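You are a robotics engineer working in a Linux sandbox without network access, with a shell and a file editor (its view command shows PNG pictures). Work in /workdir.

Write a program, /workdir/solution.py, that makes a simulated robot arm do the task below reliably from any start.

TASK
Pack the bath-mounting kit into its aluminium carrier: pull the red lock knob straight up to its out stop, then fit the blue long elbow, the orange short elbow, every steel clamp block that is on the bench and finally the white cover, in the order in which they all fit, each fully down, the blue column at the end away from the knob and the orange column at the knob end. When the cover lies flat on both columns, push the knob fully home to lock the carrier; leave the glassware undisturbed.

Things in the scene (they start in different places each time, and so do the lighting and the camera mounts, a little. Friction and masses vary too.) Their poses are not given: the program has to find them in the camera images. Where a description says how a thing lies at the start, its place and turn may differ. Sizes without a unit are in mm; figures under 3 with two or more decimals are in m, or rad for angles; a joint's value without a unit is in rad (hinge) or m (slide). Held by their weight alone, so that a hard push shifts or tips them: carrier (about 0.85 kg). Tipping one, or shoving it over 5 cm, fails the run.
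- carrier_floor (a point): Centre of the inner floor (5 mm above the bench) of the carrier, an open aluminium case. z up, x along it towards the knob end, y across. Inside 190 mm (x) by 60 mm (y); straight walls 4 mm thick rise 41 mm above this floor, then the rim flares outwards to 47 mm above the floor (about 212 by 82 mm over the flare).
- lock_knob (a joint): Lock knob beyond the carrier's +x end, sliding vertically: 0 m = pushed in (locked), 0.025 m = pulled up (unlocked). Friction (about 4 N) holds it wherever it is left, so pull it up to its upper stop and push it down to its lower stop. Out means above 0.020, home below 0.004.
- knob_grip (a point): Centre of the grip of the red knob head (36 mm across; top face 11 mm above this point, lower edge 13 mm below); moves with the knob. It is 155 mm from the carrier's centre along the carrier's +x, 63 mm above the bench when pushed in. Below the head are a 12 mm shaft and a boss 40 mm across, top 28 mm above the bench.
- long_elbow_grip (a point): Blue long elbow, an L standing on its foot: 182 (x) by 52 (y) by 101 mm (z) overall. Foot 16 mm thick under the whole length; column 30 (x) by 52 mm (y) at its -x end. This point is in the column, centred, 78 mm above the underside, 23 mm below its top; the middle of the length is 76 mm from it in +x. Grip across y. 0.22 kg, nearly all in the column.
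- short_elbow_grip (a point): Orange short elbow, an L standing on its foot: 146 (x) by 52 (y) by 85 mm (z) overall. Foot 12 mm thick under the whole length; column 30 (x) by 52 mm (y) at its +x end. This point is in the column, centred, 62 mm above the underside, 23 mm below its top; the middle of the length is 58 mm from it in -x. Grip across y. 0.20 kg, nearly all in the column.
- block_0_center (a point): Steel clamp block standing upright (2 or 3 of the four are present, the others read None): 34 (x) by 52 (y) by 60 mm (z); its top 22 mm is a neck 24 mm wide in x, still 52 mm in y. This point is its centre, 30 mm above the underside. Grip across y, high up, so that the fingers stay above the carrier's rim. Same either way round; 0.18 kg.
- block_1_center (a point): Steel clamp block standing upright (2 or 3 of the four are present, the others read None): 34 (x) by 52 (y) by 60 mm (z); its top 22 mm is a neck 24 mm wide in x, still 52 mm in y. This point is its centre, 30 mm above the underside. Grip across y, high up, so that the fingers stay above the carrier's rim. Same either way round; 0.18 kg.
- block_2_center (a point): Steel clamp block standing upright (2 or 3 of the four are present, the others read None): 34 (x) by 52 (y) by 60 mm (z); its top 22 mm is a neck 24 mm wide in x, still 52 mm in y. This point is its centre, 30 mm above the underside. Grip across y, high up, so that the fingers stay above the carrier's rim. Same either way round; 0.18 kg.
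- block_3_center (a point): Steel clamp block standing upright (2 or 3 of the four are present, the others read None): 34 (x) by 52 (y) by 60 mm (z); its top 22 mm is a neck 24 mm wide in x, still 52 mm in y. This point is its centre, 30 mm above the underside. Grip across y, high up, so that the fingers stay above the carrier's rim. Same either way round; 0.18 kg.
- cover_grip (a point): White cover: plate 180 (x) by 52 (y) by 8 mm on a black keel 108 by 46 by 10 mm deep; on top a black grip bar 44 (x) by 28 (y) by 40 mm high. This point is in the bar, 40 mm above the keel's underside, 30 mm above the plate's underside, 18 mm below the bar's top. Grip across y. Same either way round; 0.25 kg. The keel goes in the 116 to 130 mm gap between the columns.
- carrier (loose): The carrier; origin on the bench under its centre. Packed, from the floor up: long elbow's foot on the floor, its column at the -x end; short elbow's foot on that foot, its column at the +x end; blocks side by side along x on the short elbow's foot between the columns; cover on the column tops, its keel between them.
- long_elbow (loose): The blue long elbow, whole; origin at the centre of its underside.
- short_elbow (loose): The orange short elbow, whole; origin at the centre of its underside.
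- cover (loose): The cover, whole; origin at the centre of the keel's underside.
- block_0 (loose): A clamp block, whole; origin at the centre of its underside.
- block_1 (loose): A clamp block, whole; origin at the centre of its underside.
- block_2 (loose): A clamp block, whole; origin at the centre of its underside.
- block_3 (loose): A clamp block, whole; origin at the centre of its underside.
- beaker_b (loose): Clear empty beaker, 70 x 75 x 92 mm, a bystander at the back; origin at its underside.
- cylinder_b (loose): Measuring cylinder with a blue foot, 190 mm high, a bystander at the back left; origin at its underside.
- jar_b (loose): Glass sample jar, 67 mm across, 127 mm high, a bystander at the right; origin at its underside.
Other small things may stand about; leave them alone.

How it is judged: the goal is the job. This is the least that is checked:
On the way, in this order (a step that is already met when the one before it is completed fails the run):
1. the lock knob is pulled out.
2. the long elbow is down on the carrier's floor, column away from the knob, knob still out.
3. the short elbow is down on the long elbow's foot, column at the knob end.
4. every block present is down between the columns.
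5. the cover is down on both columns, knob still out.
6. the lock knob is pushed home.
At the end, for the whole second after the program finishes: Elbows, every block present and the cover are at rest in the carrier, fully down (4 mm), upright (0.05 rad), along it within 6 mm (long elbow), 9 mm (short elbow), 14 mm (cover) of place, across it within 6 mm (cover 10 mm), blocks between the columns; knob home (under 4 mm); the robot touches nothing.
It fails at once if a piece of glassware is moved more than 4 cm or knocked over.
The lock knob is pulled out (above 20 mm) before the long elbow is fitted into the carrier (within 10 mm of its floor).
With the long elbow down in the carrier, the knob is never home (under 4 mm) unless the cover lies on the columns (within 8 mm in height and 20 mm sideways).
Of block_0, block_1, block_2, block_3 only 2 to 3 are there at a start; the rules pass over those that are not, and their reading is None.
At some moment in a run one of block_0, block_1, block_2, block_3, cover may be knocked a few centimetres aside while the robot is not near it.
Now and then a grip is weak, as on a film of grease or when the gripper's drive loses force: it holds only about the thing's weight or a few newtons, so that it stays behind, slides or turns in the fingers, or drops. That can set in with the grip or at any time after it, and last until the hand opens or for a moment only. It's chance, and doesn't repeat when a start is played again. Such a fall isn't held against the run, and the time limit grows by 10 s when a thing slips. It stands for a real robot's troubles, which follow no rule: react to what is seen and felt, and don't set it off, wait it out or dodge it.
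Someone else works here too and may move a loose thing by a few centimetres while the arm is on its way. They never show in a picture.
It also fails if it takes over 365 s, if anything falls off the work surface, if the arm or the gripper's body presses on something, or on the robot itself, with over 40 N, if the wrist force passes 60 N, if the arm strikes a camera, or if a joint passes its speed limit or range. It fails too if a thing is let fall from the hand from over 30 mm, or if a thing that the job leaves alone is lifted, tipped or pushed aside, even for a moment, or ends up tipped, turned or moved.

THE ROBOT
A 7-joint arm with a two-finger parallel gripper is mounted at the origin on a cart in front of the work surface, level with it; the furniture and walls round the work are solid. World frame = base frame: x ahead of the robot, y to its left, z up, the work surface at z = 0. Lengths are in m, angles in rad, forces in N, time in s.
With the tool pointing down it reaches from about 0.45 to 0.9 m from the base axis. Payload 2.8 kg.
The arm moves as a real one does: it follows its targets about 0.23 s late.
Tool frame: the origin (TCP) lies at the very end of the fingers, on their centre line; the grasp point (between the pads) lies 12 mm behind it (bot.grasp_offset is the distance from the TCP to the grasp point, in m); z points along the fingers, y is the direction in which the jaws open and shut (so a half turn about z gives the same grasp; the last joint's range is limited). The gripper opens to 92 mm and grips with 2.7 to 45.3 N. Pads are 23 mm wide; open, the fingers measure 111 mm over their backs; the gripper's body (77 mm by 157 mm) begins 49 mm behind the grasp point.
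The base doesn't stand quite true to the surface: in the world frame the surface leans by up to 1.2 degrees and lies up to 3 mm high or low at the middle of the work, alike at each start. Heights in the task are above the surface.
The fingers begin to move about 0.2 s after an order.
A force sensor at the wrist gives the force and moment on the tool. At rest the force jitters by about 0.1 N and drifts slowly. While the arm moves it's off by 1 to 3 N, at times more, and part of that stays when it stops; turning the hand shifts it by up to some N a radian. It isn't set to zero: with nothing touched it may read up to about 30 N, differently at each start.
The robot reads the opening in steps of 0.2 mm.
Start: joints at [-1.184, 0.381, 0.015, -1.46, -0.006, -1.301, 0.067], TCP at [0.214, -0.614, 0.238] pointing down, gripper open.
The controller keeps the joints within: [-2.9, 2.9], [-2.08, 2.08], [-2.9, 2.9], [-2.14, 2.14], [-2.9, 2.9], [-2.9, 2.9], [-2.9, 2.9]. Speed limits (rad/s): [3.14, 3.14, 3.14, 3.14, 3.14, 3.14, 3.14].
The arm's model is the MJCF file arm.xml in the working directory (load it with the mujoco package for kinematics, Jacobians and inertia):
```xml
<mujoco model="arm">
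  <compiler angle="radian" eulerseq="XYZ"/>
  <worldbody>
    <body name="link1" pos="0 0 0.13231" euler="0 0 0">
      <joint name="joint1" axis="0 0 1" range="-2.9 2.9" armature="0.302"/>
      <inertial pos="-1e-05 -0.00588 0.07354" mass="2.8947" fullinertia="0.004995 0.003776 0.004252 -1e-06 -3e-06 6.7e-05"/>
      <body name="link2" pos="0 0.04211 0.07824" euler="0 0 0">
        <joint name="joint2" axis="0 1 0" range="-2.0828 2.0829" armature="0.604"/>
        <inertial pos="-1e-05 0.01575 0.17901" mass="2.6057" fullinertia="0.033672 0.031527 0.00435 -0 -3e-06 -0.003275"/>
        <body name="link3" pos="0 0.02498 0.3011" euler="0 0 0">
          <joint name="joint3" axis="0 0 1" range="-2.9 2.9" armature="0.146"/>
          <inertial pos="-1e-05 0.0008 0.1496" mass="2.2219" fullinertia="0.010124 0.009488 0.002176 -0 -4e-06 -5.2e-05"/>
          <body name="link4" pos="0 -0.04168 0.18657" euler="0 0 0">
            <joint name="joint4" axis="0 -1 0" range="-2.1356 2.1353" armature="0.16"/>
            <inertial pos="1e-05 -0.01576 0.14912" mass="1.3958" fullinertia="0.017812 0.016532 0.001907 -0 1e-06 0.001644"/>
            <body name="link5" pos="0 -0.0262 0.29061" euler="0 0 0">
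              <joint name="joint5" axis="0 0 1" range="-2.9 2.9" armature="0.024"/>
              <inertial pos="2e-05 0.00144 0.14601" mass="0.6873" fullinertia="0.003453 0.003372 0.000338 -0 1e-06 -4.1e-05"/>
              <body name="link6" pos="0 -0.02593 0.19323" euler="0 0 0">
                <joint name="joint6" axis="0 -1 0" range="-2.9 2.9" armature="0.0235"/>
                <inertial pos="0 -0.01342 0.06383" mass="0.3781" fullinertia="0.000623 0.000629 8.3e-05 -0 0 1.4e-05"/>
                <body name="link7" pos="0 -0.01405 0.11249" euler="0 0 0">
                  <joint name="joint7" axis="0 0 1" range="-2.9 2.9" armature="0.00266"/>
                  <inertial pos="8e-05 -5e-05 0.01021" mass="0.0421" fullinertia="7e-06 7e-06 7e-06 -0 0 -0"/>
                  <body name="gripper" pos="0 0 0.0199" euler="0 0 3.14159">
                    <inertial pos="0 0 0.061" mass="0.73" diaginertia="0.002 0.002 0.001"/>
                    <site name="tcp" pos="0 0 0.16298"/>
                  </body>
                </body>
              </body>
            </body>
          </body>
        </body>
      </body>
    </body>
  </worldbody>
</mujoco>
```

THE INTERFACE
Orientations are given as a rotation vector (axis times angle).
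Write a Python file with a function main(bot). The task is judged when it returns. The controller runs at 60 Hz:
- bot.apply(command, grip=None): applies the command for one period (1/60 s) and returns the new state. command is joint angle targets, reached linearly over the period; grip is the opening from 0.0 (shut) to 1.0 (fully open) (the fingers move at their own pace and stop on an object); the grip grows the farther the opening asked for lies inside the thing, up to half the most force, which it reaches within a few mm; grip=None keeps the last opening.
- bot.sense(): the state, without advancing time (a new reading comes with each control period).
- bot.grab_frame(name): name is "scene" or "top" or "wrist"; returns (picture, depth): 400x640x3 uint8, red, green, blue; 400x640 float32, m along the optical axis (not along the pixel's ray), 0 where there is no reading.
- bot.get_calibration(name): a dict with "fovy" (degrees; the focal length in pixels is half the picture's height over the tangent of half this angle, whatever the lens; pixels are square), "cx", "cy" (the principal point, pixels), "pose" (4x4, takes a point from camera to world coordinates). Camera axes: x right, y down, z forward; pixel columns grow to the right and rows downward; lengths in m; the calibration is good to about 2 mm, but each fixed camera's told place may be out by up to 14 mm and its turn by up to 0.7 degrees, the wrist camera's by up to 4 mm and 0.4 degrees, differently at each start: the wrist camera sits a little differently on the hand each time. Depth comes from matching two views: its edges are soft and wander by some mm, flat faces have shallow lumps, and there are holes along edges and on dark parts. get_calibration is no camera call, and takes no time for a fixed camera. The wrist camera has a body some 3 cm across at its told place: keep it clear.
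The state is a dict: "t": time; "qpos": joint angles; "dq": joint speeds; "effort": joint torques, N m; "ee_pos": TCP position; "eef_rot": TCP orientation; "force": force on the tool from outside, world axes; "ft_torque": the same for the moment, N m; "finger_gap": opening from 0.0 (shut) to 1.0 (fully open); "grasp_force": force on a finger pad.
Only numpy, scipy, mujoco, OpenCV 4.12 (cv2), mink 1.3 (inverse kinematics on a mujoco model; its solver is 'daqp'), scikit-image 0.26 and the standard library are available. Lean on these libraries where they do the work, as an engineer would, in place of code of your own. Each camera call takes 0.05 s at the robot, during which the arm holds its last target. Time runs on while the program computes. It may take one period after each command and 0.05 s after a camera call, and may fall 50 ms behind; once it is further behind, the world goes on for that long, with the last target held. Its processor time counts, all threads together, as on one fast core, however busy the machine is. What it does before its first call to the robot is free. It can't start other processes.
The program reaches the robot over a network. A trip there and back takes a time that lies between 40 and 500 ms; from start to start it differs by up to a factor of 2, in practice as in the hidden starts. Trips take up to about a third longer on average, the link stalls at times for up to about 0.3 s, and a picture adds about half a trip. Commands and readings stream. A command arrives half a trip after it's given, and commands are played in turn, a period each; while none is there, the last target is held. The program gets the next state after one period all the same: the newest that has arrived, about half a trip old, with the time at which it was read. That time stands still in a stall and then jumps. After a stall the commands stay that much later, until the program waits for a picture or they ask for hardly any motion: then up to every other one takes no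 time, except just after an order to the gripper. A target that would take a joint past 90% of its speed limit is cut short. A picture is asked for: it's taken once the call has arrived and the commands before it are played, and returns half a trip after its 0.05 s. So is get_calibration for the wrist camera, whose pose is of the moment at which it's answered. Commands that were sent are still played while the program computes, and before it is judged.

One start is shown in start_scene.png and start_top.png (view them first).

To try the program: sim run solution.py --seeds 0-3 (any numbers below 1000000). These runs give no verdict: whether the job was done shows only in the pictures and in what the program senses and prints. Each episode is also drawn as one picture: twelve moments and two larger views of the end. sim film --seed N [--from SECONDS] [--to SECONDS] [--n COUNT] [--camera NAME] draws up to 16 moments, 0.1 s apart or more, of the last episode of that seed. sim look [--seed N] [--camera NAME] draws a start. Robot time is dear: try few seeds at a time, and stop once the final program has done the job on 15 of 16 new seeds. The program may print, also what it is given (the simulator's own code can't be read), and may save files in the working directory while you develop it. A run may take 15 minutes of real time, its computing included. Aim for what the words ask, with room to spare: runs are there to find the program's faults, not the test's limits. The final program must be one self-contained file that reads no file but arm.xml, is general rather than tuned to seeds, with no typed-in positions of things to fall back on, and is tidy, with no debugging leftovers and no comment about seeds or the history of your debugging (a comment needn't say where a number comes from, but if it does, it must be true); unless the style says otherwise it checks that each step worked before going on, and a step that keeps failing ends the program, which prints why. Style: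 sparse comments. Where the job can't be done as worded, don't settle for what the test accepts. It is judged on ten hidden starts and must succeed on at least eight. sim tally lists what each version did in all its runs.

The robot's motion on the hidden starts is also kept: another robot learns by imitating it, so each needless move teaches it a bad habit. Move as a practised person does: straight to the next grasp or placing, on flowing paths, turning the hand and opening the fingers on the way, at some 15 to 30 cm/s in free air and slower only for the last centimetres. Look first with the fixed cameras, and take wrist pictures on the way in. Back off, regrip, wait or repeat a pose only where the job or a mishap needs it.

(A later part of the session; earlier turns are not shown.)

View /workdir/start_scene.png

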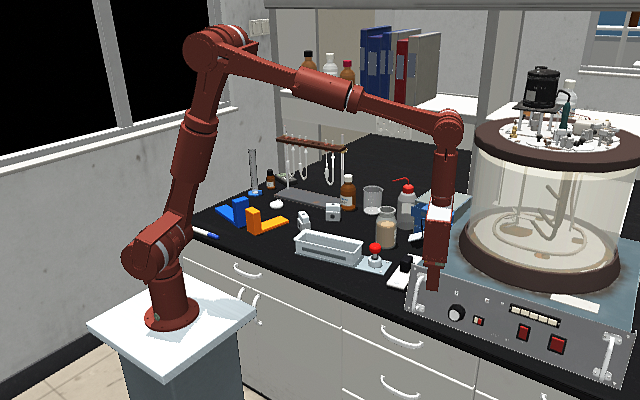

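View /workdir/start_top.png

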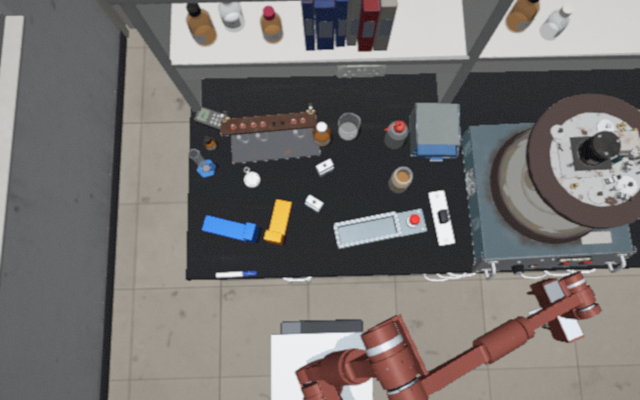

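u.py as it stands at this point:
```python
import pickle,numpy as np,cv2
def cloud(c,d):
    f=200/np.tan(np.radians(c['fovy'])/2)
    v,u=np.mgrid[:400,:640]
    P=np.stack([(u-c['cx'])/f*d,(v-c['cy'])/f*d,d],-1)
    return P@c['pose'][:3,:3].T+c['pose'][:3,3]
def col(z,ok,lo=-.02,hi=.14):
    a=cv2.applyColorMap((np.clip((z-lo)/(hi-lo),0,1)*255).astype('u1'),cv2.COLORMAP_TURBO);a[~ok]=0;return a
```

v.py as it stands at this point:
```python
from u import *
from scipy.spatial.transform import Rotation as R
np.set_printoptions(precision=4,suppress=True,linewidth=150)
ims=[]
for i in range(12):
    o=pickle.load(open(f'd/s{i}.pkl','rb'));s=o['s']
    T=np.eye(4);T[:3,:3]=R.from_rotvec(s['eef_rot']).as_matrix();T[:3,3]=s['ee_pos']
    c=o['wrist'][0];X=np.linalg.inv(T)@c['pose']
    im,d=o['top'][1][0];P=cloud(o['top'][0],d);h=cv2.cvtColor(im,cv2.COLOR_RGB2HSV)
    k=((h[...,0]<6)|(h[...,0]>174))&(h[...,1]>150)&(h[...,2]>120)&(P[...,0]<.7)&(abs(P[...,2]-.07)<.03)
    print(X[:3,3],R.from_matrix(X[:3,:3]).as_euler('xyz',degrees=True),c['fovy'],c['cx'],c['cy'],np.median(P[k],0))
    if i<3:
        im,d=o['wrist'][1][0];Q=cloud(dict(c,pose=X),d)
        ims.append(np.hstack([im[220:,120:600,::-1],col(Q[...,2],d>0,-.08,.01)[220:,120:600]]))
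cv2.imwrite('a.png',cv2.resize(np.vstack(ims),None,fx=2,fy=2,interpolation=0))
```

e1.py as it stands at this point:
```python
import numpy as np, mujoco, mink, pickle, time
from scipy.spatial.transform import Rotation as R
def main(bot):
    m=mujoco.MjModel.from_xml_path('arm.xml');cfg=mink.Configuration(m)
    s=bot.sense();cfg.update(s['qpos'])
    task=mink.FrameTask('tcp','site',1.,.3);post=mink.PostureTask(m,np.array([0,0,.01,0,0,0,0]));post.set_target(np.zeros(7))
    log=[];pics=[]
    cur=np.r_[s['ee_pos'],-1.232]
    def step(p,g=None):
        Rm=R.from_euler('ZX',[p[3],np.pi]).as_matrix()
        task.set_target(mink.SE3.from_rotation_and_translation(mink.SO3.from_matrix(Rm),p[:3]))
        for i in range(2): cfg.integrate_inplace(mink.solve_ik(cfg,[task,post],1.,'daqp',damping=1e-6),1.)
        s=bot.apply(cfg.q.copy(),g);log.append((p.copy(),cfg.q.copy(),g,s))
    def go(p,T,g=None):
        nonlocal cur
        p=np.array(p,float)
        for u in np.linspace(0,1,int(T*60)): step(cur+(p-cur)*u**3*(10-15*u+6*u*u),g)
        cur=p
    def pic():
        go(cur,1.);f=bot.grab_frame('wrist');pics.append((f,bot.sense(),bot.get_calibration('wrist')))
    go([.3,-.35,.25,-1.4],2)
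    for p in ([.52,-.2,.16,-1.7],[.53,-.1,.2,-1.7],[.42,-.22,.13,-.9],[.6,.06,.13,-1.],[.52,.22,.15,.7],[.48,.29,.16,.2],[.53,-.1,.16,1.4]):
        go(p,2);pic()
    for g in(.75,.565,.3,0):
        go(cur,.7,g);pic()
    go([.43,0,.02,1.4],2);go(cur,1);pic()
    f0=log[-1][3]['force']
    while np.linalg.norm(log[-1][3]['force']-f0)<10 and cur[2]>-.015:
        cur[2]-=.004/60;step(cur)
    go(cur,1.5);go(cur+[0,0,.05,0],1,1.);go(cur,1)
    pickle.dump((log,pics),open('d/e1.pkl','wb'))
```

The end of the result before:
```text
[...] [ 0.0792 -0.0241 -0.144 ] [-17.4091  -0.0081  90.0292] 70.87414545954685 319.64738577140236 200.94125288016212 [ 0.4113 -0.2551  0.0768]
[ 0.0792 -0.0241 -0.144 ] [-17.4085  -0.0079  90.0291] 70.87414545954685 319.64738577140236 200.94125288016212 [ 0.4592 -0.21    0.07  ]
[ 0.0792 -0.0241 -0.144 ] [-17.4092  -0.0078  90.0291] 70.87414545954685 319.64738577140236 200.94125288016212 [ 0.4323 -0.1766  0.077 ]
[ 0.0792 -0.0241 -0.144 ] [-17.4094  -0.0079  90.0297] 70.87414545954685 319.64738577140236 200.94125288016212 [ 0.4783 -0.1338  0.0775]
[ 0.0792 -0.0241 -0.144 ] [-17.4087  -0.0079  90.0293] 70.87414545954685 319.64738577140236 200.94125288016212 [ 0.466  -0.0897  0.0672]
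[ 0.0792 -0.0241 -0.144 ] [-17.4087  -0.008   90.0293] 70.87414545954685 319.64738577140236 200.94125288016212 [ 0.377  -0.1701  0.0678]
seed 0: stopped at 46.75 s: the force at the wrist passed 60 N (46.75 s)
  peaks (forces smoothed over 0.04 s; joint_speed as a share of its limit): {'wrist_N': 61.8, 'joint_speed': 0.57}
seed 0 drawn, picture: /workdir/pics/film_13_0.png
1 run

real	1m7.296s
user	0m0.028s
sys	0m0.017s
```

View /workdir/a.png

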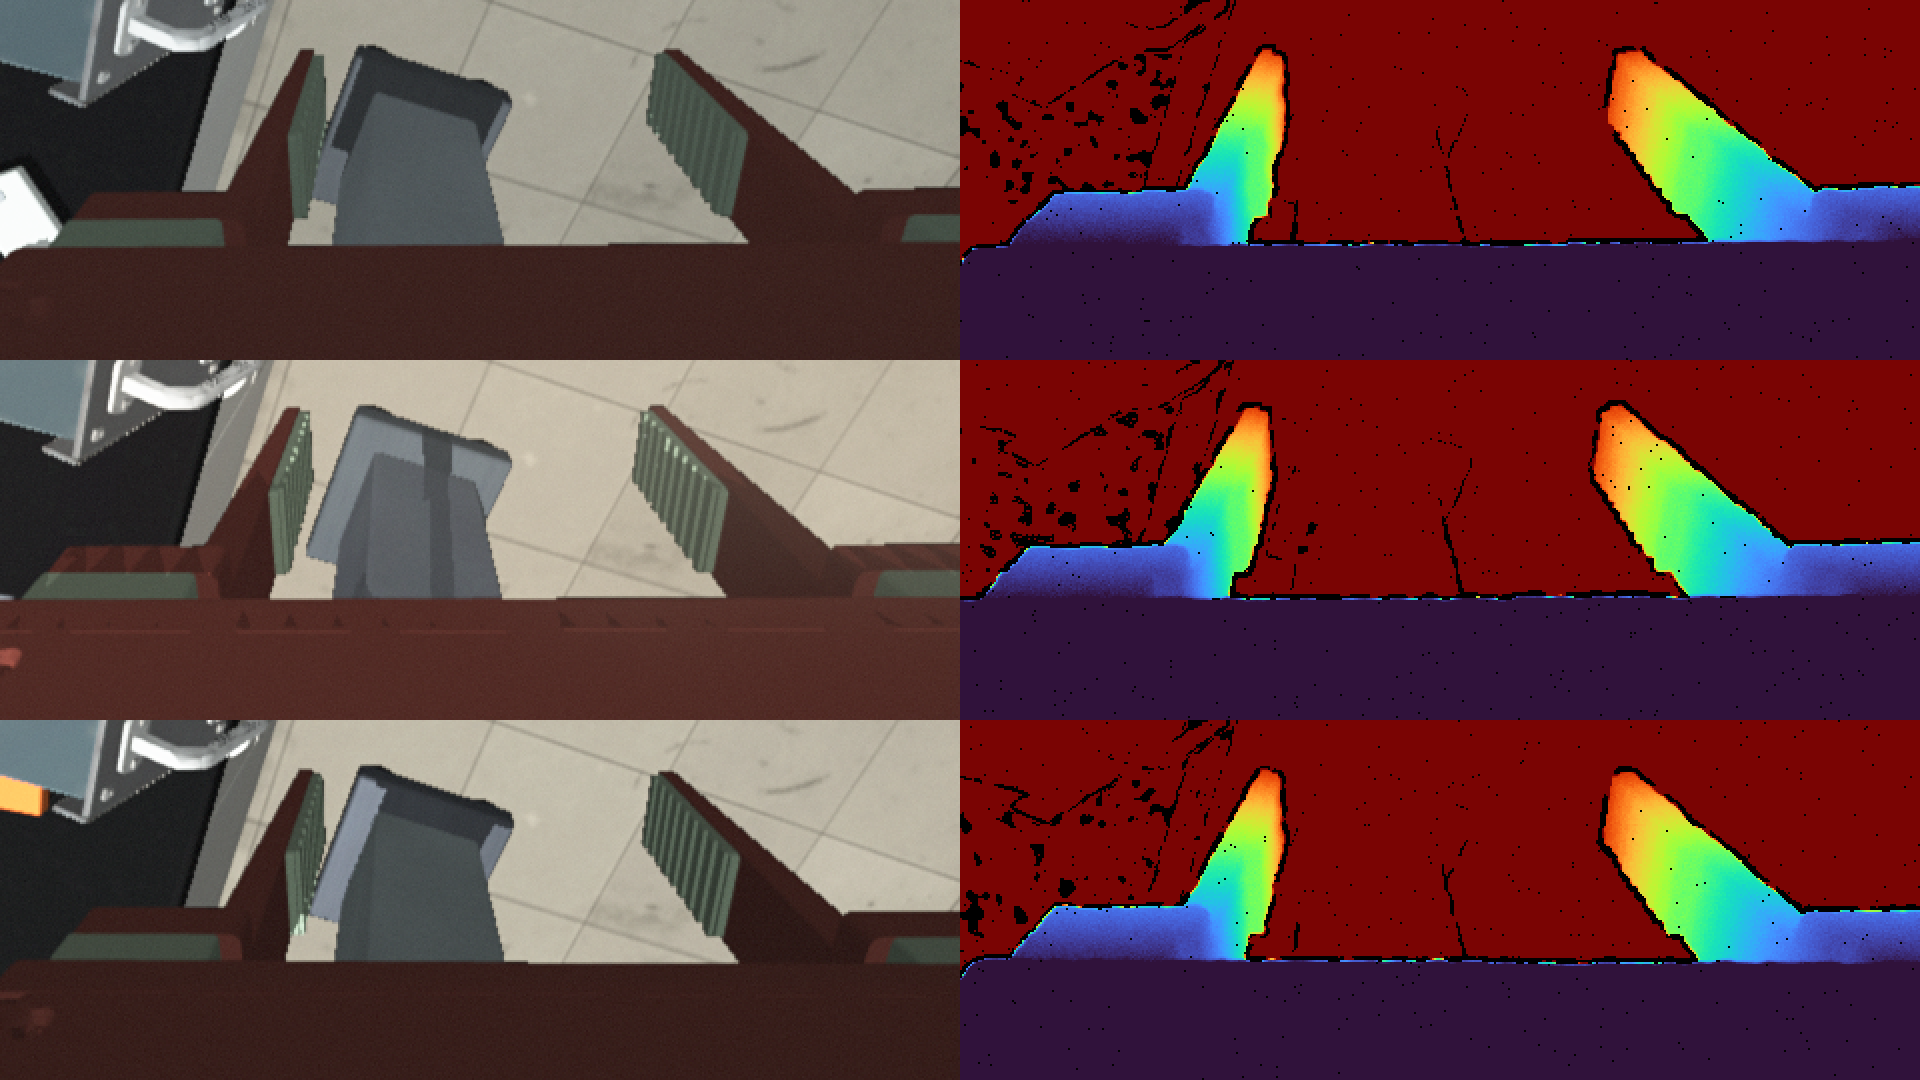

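```bash
cd /workdir; ls d; python - <<'E'
s=open('e1.py').read()
s=s.replace("go([.43,0,.02,1.4],2);go(cur,1);pic()","go([.48,0.02,.008,1.4],2);go(cur,1);pic();pickle.dump((log,pics),open('d/e1.pkl','wb'))").replace("<10 and","<3 and").replace(".004/60",".001/60")
open('e1.py','w').write(s)
E
sim run e1.py --seeds 0
cat > v.py <<'E'
from u import *
np.set_printoptions(precision=4,suppress=True,linewidth=170)
log,pics=pickle.load(open('d/e1.pkl','rb'))
ims=[]
for (im,d),s,c in pics[:6]:
    P=cloud(c,d);ims.append(np.vstack([im[...,::-1],col(P[...,2],d>0,-.01,.11)]))
cv2.imwrite('a.png',np.vstack([np.hstack(ims[:3]),np.hstack(ims[3:])]))
for p,q,g,s in log[100:440:6]+log[-330:-100:6]: print('%.2f'%s['t'],p,(s['ee_pos']-p[:3])*1e3,s['force'],s['finger_gap'])
print()
for (im,d),s,c in pics: print(s['t'],s['ee_pos'],s['force'],s['finger_gap'])
i=[k for k,l in enumerate(log) if l[2]==.3][0]
print([(round(l[3]['t'],2),round(l[3]['finger_gap'],3)) for l in log[i:i+100:3]])
E
python v.py
```

View /workdir/a.png

```text
s0.pkl
s1.pkl
s10.pkl
s11.pkl
s2.pkl
s3.pkl
s4.pkl
s5.pkl
s6.pkl
s7.pkl
s8.pkl
s9.pkl
seed 0: stopped at 48.93 s: the force at the wrist passed 60 N (48.93 s, 0.11 s of it while the program computed)
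  peaks (forces smoothed over 0.04 s; joint_speed as a share of its limit): {'wrist_N': 60.86, 'joint_speed': 0.57}
seed 0 drawn, picture: /workdir/pics/film_14_0.png
1 run
1.60 [ 0.2974 -0.3583  0.2496 -1.3947] [-17.7845 -62.6416  -1.839 ] [  8.8593  18.2606 -28.8071] 0.9990609303341342
1.70 [ 0.2991 -0.3529  0.2499 -1.3982] [-13.4494 -48.3545  -1.1748] [  8.7472  17.4505 -29.1031] 0.9990609303341342
1.82 [ 0.2998 -0.3505  0.25   -1.3997] [ -8.4245 -31.6872  -0.4202] [  8.7801  17.7273 -29.675 ] 0.9990609303341342
1.89 [ 0.3  -0.35  0.25 -1.4 ] [ -5.639  -22.3651  -0.0062] [  9.7712  17.6133 -28.8652] 0.9990609303341342
2.00 [ 0.3001 -0.3499  0.25   -1.4001] [ -2.8359 -11.8465   0.3342] [  8.8026  17.4474 -29.18  ] 0.9990609303341342
2.08 [ 0.3011 -0.3492  0.2495 -1.4016] [-2.5931 -7.3484  0.744 ] [  8.6224  17.3151 -29.1449] 0.9990609303341342
2.23 [ 0.3043 -0.347   0.2482 -1.4059] [-4.7768 -5.0908  1.8735] [  8.3025  17.29   -29.0211] 0.9990609303341342
2.33 [ 0.3103 -0.343   0.2458 -1.4141] [-10.3918  -8.0458   4.1672] [  8.6404  17.4334 -28.9686] 0.9990609303341342
2.41 [ 0.3195 -0.3367  0.242  -1.4266] [-18.8807 -13.5916   7.6483] [  8.8652  17.0602 -29.492 ] 0.9990609303341342
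2.52 [ 0.3318 -0.3283  0.237  -1.4434] [-29.9066 -20.5509  12.1872] [  8.6062  16.9044 -29.2818] 0.9990609303341342
2.61 [ 0.3471 -0.3179  0.2307 -1.4642] [-43.193  -29.6749  17.6572] [  8.7668  17.0126 -29.0767] 0.9990609303341342
2.71 [ 0.3648 -0.3058  0.2235 -1.4883] [-55.0018 -36.9277  22.2806] [  8.4601  17.6557 -29.6838] 0.9990609303341342
2.80 [ 0.3843 -0.2925  0.2155 -1.5149] [-65.7122 -44.5724  26.6839] [  9.24    16.9501 -29.8844] 0.9990609303341342
2.92 [ 0.4048 -0.2785  0.2071 -1.5429] [-70.4414 -48.3711  28.7778] [  9.6661  16.8589 -29.1897] 0.9990609303341342
3.02 [ 0.4255 -0.2644  0.1986 -1.5712] [-75.5696 -52.3807  30.8958] [  8.5754  15.8604 -27.4273] 0.9990609303341342
3.12 [ 0.4456 -0.2507  0.1904 -1.5986] [-80.0489 -55.025   31.7376] [  9.1209  17.3146 -29.3962] 0.9990609303341342
3.22 [ 0.4643 -0.238   0.1828 -1.6241] [-80.5809 -54.3805  30.6696] [  8.1992  16.0829 -28.2596] 0.9990609303341342
3.30 [ 0.4809 -0.2267  0.176  -1.6467] [-80.1689 -54.3116  30.6384] [  8.86    16.4521 -29.4693] 0.9990609303341342
3.42 [ 0.4947 -0.2172  0.1703 -1.6655] [-69.1214 -45.9795  26.7486] [  7.5153  16.6808 -28.2998] 0.9990609303341342
3.52 [ 0.5055 -0.2099  0.1659 -1.6802] [-58.5164 -38.0692  22.6404] [  9.667   17.3165 -29.7988] 0.9990609303341342
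3.62 [ 0.5131 -0.2047  0.1628 -1.6905] [-49.8276 -31.8827  19.0048] [  8.6281  16.7707 -30.2298] 0.9990609303341342
3.72 [ 0.5176 -0.2016  0.161  -1.6967] [-38.6517 -23.9518  14.3195] [  8.7242  16.7872 -29.3232] 0.9990609303341342
3.82 [ 0.5196 -0.2003  0.1602 -1.6994] [-27.5334 -16.039    9.645 ] [ 10.4123  17.1562 -29.1485] 0.9990609303341342
3.91 [ 0.52 -0.2   0.16 -1.7 ] [-18.4414  -9.5525   5.8111] [  9.7751  17.4387 -29.5888] 0.9990609303341342
3.99 [ 0.52 -0.2   0.16 -1.7 ] [-11.6808  -5.1813   3.3228] [  8.8631  17.9756 -28.465 ] 0.9990609303341342
4.12 [ 0.52 -0.2   0.16 -1.7 ] [-4.5983 -1.3781  1.211 ] [  9.3705  16.4071 -29.2287] 0.9990609303341342
4.22 [ 0.52 -0.2   0.16 -1.7 ] [-2.0362 -0.2399  0.502 ] [  9.4817  16.9027 -28.9009] 0.9990609303341342
4.32 [ 0.52 -0.2   0.16 -1.7 ] [-0.9013  0.1272  0.2251] [  9.1464  17.2329 -29.373 ] 0.9990609303341342
4.42 [ 0.52 -0.2   0.16 -1.7 ] [-0.2907  0.2479  0.0901] [  8.75    17.1641 -29.4528] 0.9990609303341342
4.52 [ 0.52 -0.2   0.16 -1.7 ] [-0.0582  0.2788  0.0422] [  8.9284  17.0339 -29.2623] 0.9990609303341342
4.62 [ 0.52 -0.2   0.16 -1.7 ] [0.0132 0.1871 0.0219] [  8.7779  16.9718 -29.1539] 0.9990609303341342
4.72 [ 0.52 -0.2   0.16 -1.7 ] [-0.0143  0.0404  0.0125] [  8.8162  17.1082 -29.05  ] 0.9990609303341342
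4.82 [ 0.52 -0.2   0.16 -1.7 ] [-0.0141 -0.005   0.0073] [  8.8219  17.1063 -29.1604] 0.9990609303341342
4.92 [ 0.52 -0.2   0.16 -1.7 ] [-0.0109 -0.0149  0.0051] [  8.8873  17.1672 -29.0737] 0.9990609303341342
5.39 [ 0.52 -0.2   0.16 -1.7 ] [-0.0045 -0.035  -0.0156] [  8.769   17.0741 -29.0801] 0.9990609303341342
5.49 [ 0.5201 -0.1995  0.1602 -1.7   ] [-0.0515 -0.5221 -0.2068] [  8.8864  17.0285 -29.0266] 0.9990609303341342
5.60 [ 0.5202 -0.198   0.1608 -1.7   ] [-0.1971 -1.9691 -0.7856] [  8.746   16.9595 -29.1229] 0.9990609303341342
5.69 [ 0.5205 -0.1953  0.1619 -1.7   ] [-0.4592 -4.6652 -1.8778] [  8.7991  16.9631 -29.0219] 0.9990609303341342
5.77 [ 0.5209 -0.1911  0.1635 -1.7   ] [-0.8308 -8.7131 -3.5422] [  8.9392  17.0022 -29.0855] 0.9990609303341342
5.88 [ 0.5214 -0.1855  0.1658 -1.7   ] [ -1.2572 -13.97    -5.787 ] [  9.0911  16.9814 -28.8851] 0.9990609303341342
5.99 [ 0.5221 -0.1786  0.1686 -1.7   ] [ -2.1755 -20.2421  -8.4589] [  9.1468  16.6211 -29.0567] 0.9990609303341342
6.10 [ 0.5229 -0.1706  0.1718 -1.7   ] [ -2.2298 -24.4975  -9.9502] [  9.1777  17.4796 -29.0963] 0.9990609303341342
6.20 [ 0.5238 -0.1617  0.1753 -1.7   ] [ -2.0642 -28.3552 -10.8792] [  9.1667  16.7874 -28.8595] 0.9990609303341342
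6.30 [ 0.5248 -0.1524  0.1791 -1.7   ] [ -1.9206 -31.4331 -11.5628] [  8.4578  16.4725 -28.8828] 0.9990609303341342
6.39 [ 0.5257 -0.1429  0.1828 -1.7   ] [ -2.4508 -34.0237 -12.7727] [  9.0311  16.705  -29.2726] 0.9990609303341342
6.49 [ 0.5266 -0.1338  0.1865 -1.7   ] [ -2.8487 -34.8918 -13.3816] [  8.2965  17.009  -29.6504] 0.9990609303341342
6.58 [ 0.5275 -0.1253  0.1899 -1.7   ] [ -3.1394 -36.0428 -13.9944] [  8.5762  16.9133 -28.9901] 0.9990609303341342
6.69 [ 0.5282 -0.1178  0.1929 -1.7   ] [ -2.9805 -32.9262 -12.8787] [ 10.498   17.1962 -28.7884] 0.9990609303341342
6.78 [ 0.5289 -0.1115  0.1954 -1.7   ] [ -3.0011 -30.8302 -12.2469] [  8.6448  16.5504 -29.17  ] 0.9990609303341342
6.89 [ 0.5293 -0.1066  0.1974 -1.7   ] [ -3.0162 -26.169  -10.823 ] [  9.103   16.8952 -27.9431] 0.9990609303341342
6.97 [ 0.5297 -0.1032  0.1987 -1.7   ] [ -3.1387 -22.6964  -9.907 ] [  9.0757  17.2668 -28.5783] 0.9990609303341342
7.10 [ 0.5299 -0.1011  0.1996 -1.7   ] [ -2.8167 -15.2663  -7.5938] [  9.1011  17.5212 -28.5125] 0.9990609303341342
7.18 [ 0.53   -0.1002  0.1999 -1.7   ] [ -1.8713 -10.5494  -5.6555] [  8.9617  17.5923 -28.6816] 0.9990609303341342
7.29 [ 0.53 -0.1   0.2  -1.7 ] [-0.9866 -5.8154 -3.3293] [  8.7317  16.7854 -29.293 ] 0.9990609303341342
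7.38 [ 0.53 -0.1   0.2  -1.7 ] [-0.5797 -3.2956 -1.9434] [  9.1625  17.1282 -28.8851] 0.9990609303341342
7.49 [ 0.53 -0.1   0.2  -1.7 ] [-0.3191 -1.5767 -0.9397] [  9.2741  17.2697 -28.8113] 0.9990609303341342
7.59 [ 0.53 -0.1   0.2  -1.7 ] [-0.2114 -0.8493 -0.4671] [  9.3824  17.3417 -29.1833] 0.9990609303341342
32.60 [ 0.53 -0.1   0.16  1.4 ] [-0.0237 -0.0143 -0.0114] [  7.9007  15.7769 -28.7246] 0.29923564096964406
32.70 [ 0.53 -0.1   0.16  1.4 ] [-0.0252 -0.0104 -0.0138] [  7.9848  15.7587 -28.7528] 0.29923564096964406
32.80 [ 0.53 -0.1   0.16  1.4 ] [-0.0255 -0.0126 -0.0156] [  7.96    15.7591 -28.8209] 0.14720462983184102
32.87 [ 0.53 -0.1   0.16  1.4 ] [-0.0254 -0.0124 -0.0136] [  8.0397  15.7722 -28.7011] 0.03619785979471501
32.99 [ 0.53 -0.1   0.16  1.4 ] [-0.0262 -0.0118 -0.0131] [  7.9147  15.7157 -28.7681] 0.004826381305962001
33.08 [ 0.53 -0.1   0.16  1.4 ] [-0.0265 -0.0126 -0.0151] [  7.9843  15.7757 -28.6966] 0.004826381305962001
33.19 [ 0.53 -0.1   0.16  1.4 ] [-0.0247 -0.0104 -0.0138] [  8.021   15.777  -28.6451] 0.004826381305962001
33.28 [ 0.53 -0.1   0.16  1.4 ] [-0.0258 -0.0139 -0.0143] [  7.8792  15.7581 -28.7035] 0.004826381305962001
33.38 [ 0.53 -0.1   0.16  1.4 ] [-0.025  -0.0128 -0.0149] [  7.9749  15.8405 -28.6835] 0.004826381305962001
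33.48 [ 0.53 -0.1   0.16  1.4 ] [-0.0224 -0.0095 -0.0121] [  7.965   15.8585 -28.7061] 0.004826381305962001
33.58 [ 0.53 -0.1   0.16  1.4 ] [-0.0237 -0.0132 -0.0123] [  7.8824  15.8214 -28.6456] 0.004826381305962001
33.67 [ 0.53 -0.1   0.16  1.4 ] [-0.0241 -0.0117 -0.0131] [  8.0048  15.7886 -28.7032] 0.004826381305962001
33.77 [ 0.53 -0.1   0.16  1.4 ] [-0.0242 -0.0103 -0.0118] [  7.9868  15.8045 -28.766 ] 0.004826381305962001
33.89 [ 0.53 -0.1   0.16  1.4 ] [-0.0269 -0.0119 -0.015 ] [  7.9476  15.7609 -28.6636] 0.004826381305962001
33.98 [ 0.53 -0.1   0.16  1.4 ] [-0.0226 -0.0137 -0.0127] [  7.9601  15.807  -28.7022] 0.004826381305962001
34.65 [ 0.53 -0.1   0.16  1.4 ] [-0.0263 -0.0125 -0.0153] [  7.9663  15.7248 -28.6148] 0.004826381305962001
34.74 [ 0.5299 -0.0999  0.1598  1.4   ] [ 0.0336 -0.1552  0.1661] [  7.9843  15.8364 -28.5907] 0.004826381305962001
34.84 [ 0.5296 -0.0989  0.1587  1.4   ] [ 0.4138 -1.0669  1.3194] [  7.9637  15.7843 -28.7064] 0.004826381305962001
34.93 [ 0.5286 -0.0967  0.1559  1.4   ] [ 1.3383 -3.2814  4.1259] [  8.0199  15.8327 -28.6987] 0.004826381305962001
35.04 [ 0.527  -0.0929  0.151   1.4   ] [ 2.937  -7.1174  8.9876] [  7.9819  15.85   -28.6345] 0.004826381305962001
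35.13 [ 0.5247 -0.0873  0.1439  1.4   ] [  5.6111 -12.7385  16.0488] [  8.2512  15.3657 -28.7653] 0.004826381305962001
35.25 [ 0.5217 -0.08    0.1347  1.4   ] [  8.7257 -18.5771  23.4962] [  7.7833  15.1153 -28.0783] 0.004826381305962001
35.32 [ 0.518  -0.0712  0.1236  1.4   ] [ 11.3155 -25.4236  31.9715] [  7.7477  15.4981 -28.1134] 0.004826381305962001
35.44 [ 0.5138 -0.0612  0.1109  1.4   ] [ 12.8193 -29.7693  37.4066] [  7.4036  15.1659 -28.8526] 0.004826381305962001
35.54 [ 0.5093 -0.0503  0.0971  1.4   ] [ 14.6558 -34.2763  43.2412] [  7.978   15.0745 -28.2754] 0.004826381305962001
35.64 [ 0.5046 -0.0391  0.0828  1.4   ] [ 16.1399 -37.7118  47.7406] [  8.5861  15.5712 -29.0057] 0.004826381305962001
35.73 [ 0.4999 -0.0278  0.0686  1.4   ] [ 17.4378 -40.6337  51.5482] [  7.6323  16.1512 -28.8271] 0.004826381305962001
35.84 [ 0.4954 -0.0171  0.0549  1.4   ] [ 17.459  -40.4656  51.4176] [  8.0874  16.8977 -29.3703] 0.004826381305962001
35.94 [ 0.4913 -0.0072  0.0425  1.4   ] [ 17.1513 -39.5546  50.3254] [  8.1081  16.3742 -28.2434] 0.004826381305962001
36.04 [0.4878 0.0014 0.0316 1.4   ] [ 16.1628 -37.1216  47.2792] [  8.2192  16.3934 -28.4586] 0.004826381305962001
36.15 [0.4848 0.0084 0.0227 1.4   ] [ 14.1655 -32.4302  41.3514] [  7.1957  15.6853 -28.8938] 0.004826381305962001
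36.23 [0.4826 0.0137 0.016  1.4   ] [ 13.1015 -30.0225  38.3112] [  7.4478  15.4687 -29.7014] 0.004826381305962001
36.34 [0.4812 0.0172 0.0115 1.4   ] [  9.9401 -22.6558  29.0349] [  7.4675  14.7216 -28.9027] 0.004826381305962001
36.43 [0.4803 0.0192 0.009  1.4   ] [  7.6391 -17.0896  22.2761] [  7.5168  15.6492 -29.1372] 0.004826381305962001
36.52 [0.48   0.0199 0.0081 1.4   ] [  5.3388 -11.2424  15.569 ] [  9.3101  15.0864 -28.9583] 0.004826381305962001
36.62 [0.48  0.02  0.008 1.4  ] [ 3.3488 -5.9472  9.7673] [  7.7279  16.8464 -28.9601] 0.004826381305962001
36.73 [0.48  0.02  0.008 1.4  ] [ 1.6038 -2.5606  4.6841] [  7.7348  15.9852 -29.405 ] 0.004826381305962001
36.84 [0.48  0.02  0.008 1.4  ] [ 0.7556 -0.9834  2.1064] [  8.185   15.5683 -28.5035] 0.004826381305962001
36.94 [0.48  0.02  0.008 1.4  ] [ 0.4058 -0.4015  0.9804] [  8.344   15.9892 -28.7713] 0.004826381305962001

5.1667 [ 0.52 -0.2   0.16] [  8.7344  16.9251 -29.1147] 0.9990609303341342
8.575 [ 0.53 -0.1   0.2 ] [  9.3208  17.1951 -28.9785] 0.9990609303341342
11.9583 [ 0.4201 -0.2199  0.1302] [  8.4329  17.372  -29.2649] 0.9990609303341342
15.375 [0.6  0.06 0.13] [  8.4357  17.0011 -28.9339] 0.9990609303341342
18.75 [0.5201 0.2196 0.15  ] [  7.4781  16.1225 -29.0234] 0.9990609303341342
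22.15 [0.48   0.2901 0.16  ] [  7.6503  17.1113 -29.0599] 0.9990609303341342
25.675 [ 0.53 -0.1   0.16] [  7.8787  15.9548 -28.9226] 0.9990609303341342
27.925 [ 0.53 -0.1   0.16] [  7.7457  15.6831 -28.8808] 0.7505022930770912
30.0167 [ 0.53 -0.1   0.16] [  7.8138  15.812  -28.9781] 0.5646866127975542
32.225 [ 0.53 -0.1   0.16] [  7.8996  15.8163 -28.783 ] 0.29923564096964406
34.3417 [ 0.53 -0.1   0.16] [  8.0381  15.8204 -28.6701] 0.004826381305962001
39.0 [0.4799 0.0202 0.0079] [  7.8531  15.573  -28.8732] 0.004826381305962001
[(30.15, 0.565), (30.15, 0.565), (30.15, 0.565), (30.32, 0.565), (30.39, 0.565), (30.43, 0.565), (30.48, 0.565), (30.54, 0.565), (30.58, 0.565), (30.62, 0.545), (30.67, 0.471), (30.73, 0.347), (30.77, 0.319), (30.82, 0.306), (30.88, 0.302), (30.93, 0.302), (30.98, 0.299), (31.02, 0.299), (31.08, 0.299), (31.13, 0.299), (31.19, 0.299), (31.24, 0.299), (31.28, 0.299), (31.33, 0.299), (31.39, 0.299), (31.41, 0.299), (31.48, 0.299), (31.54, 0.299), (31.58, 0.299), (31.63, 0.299), (31.68, 0.299), (31.72, 0.299), (31.79, 0.299), (31.82, 0.299)]
```

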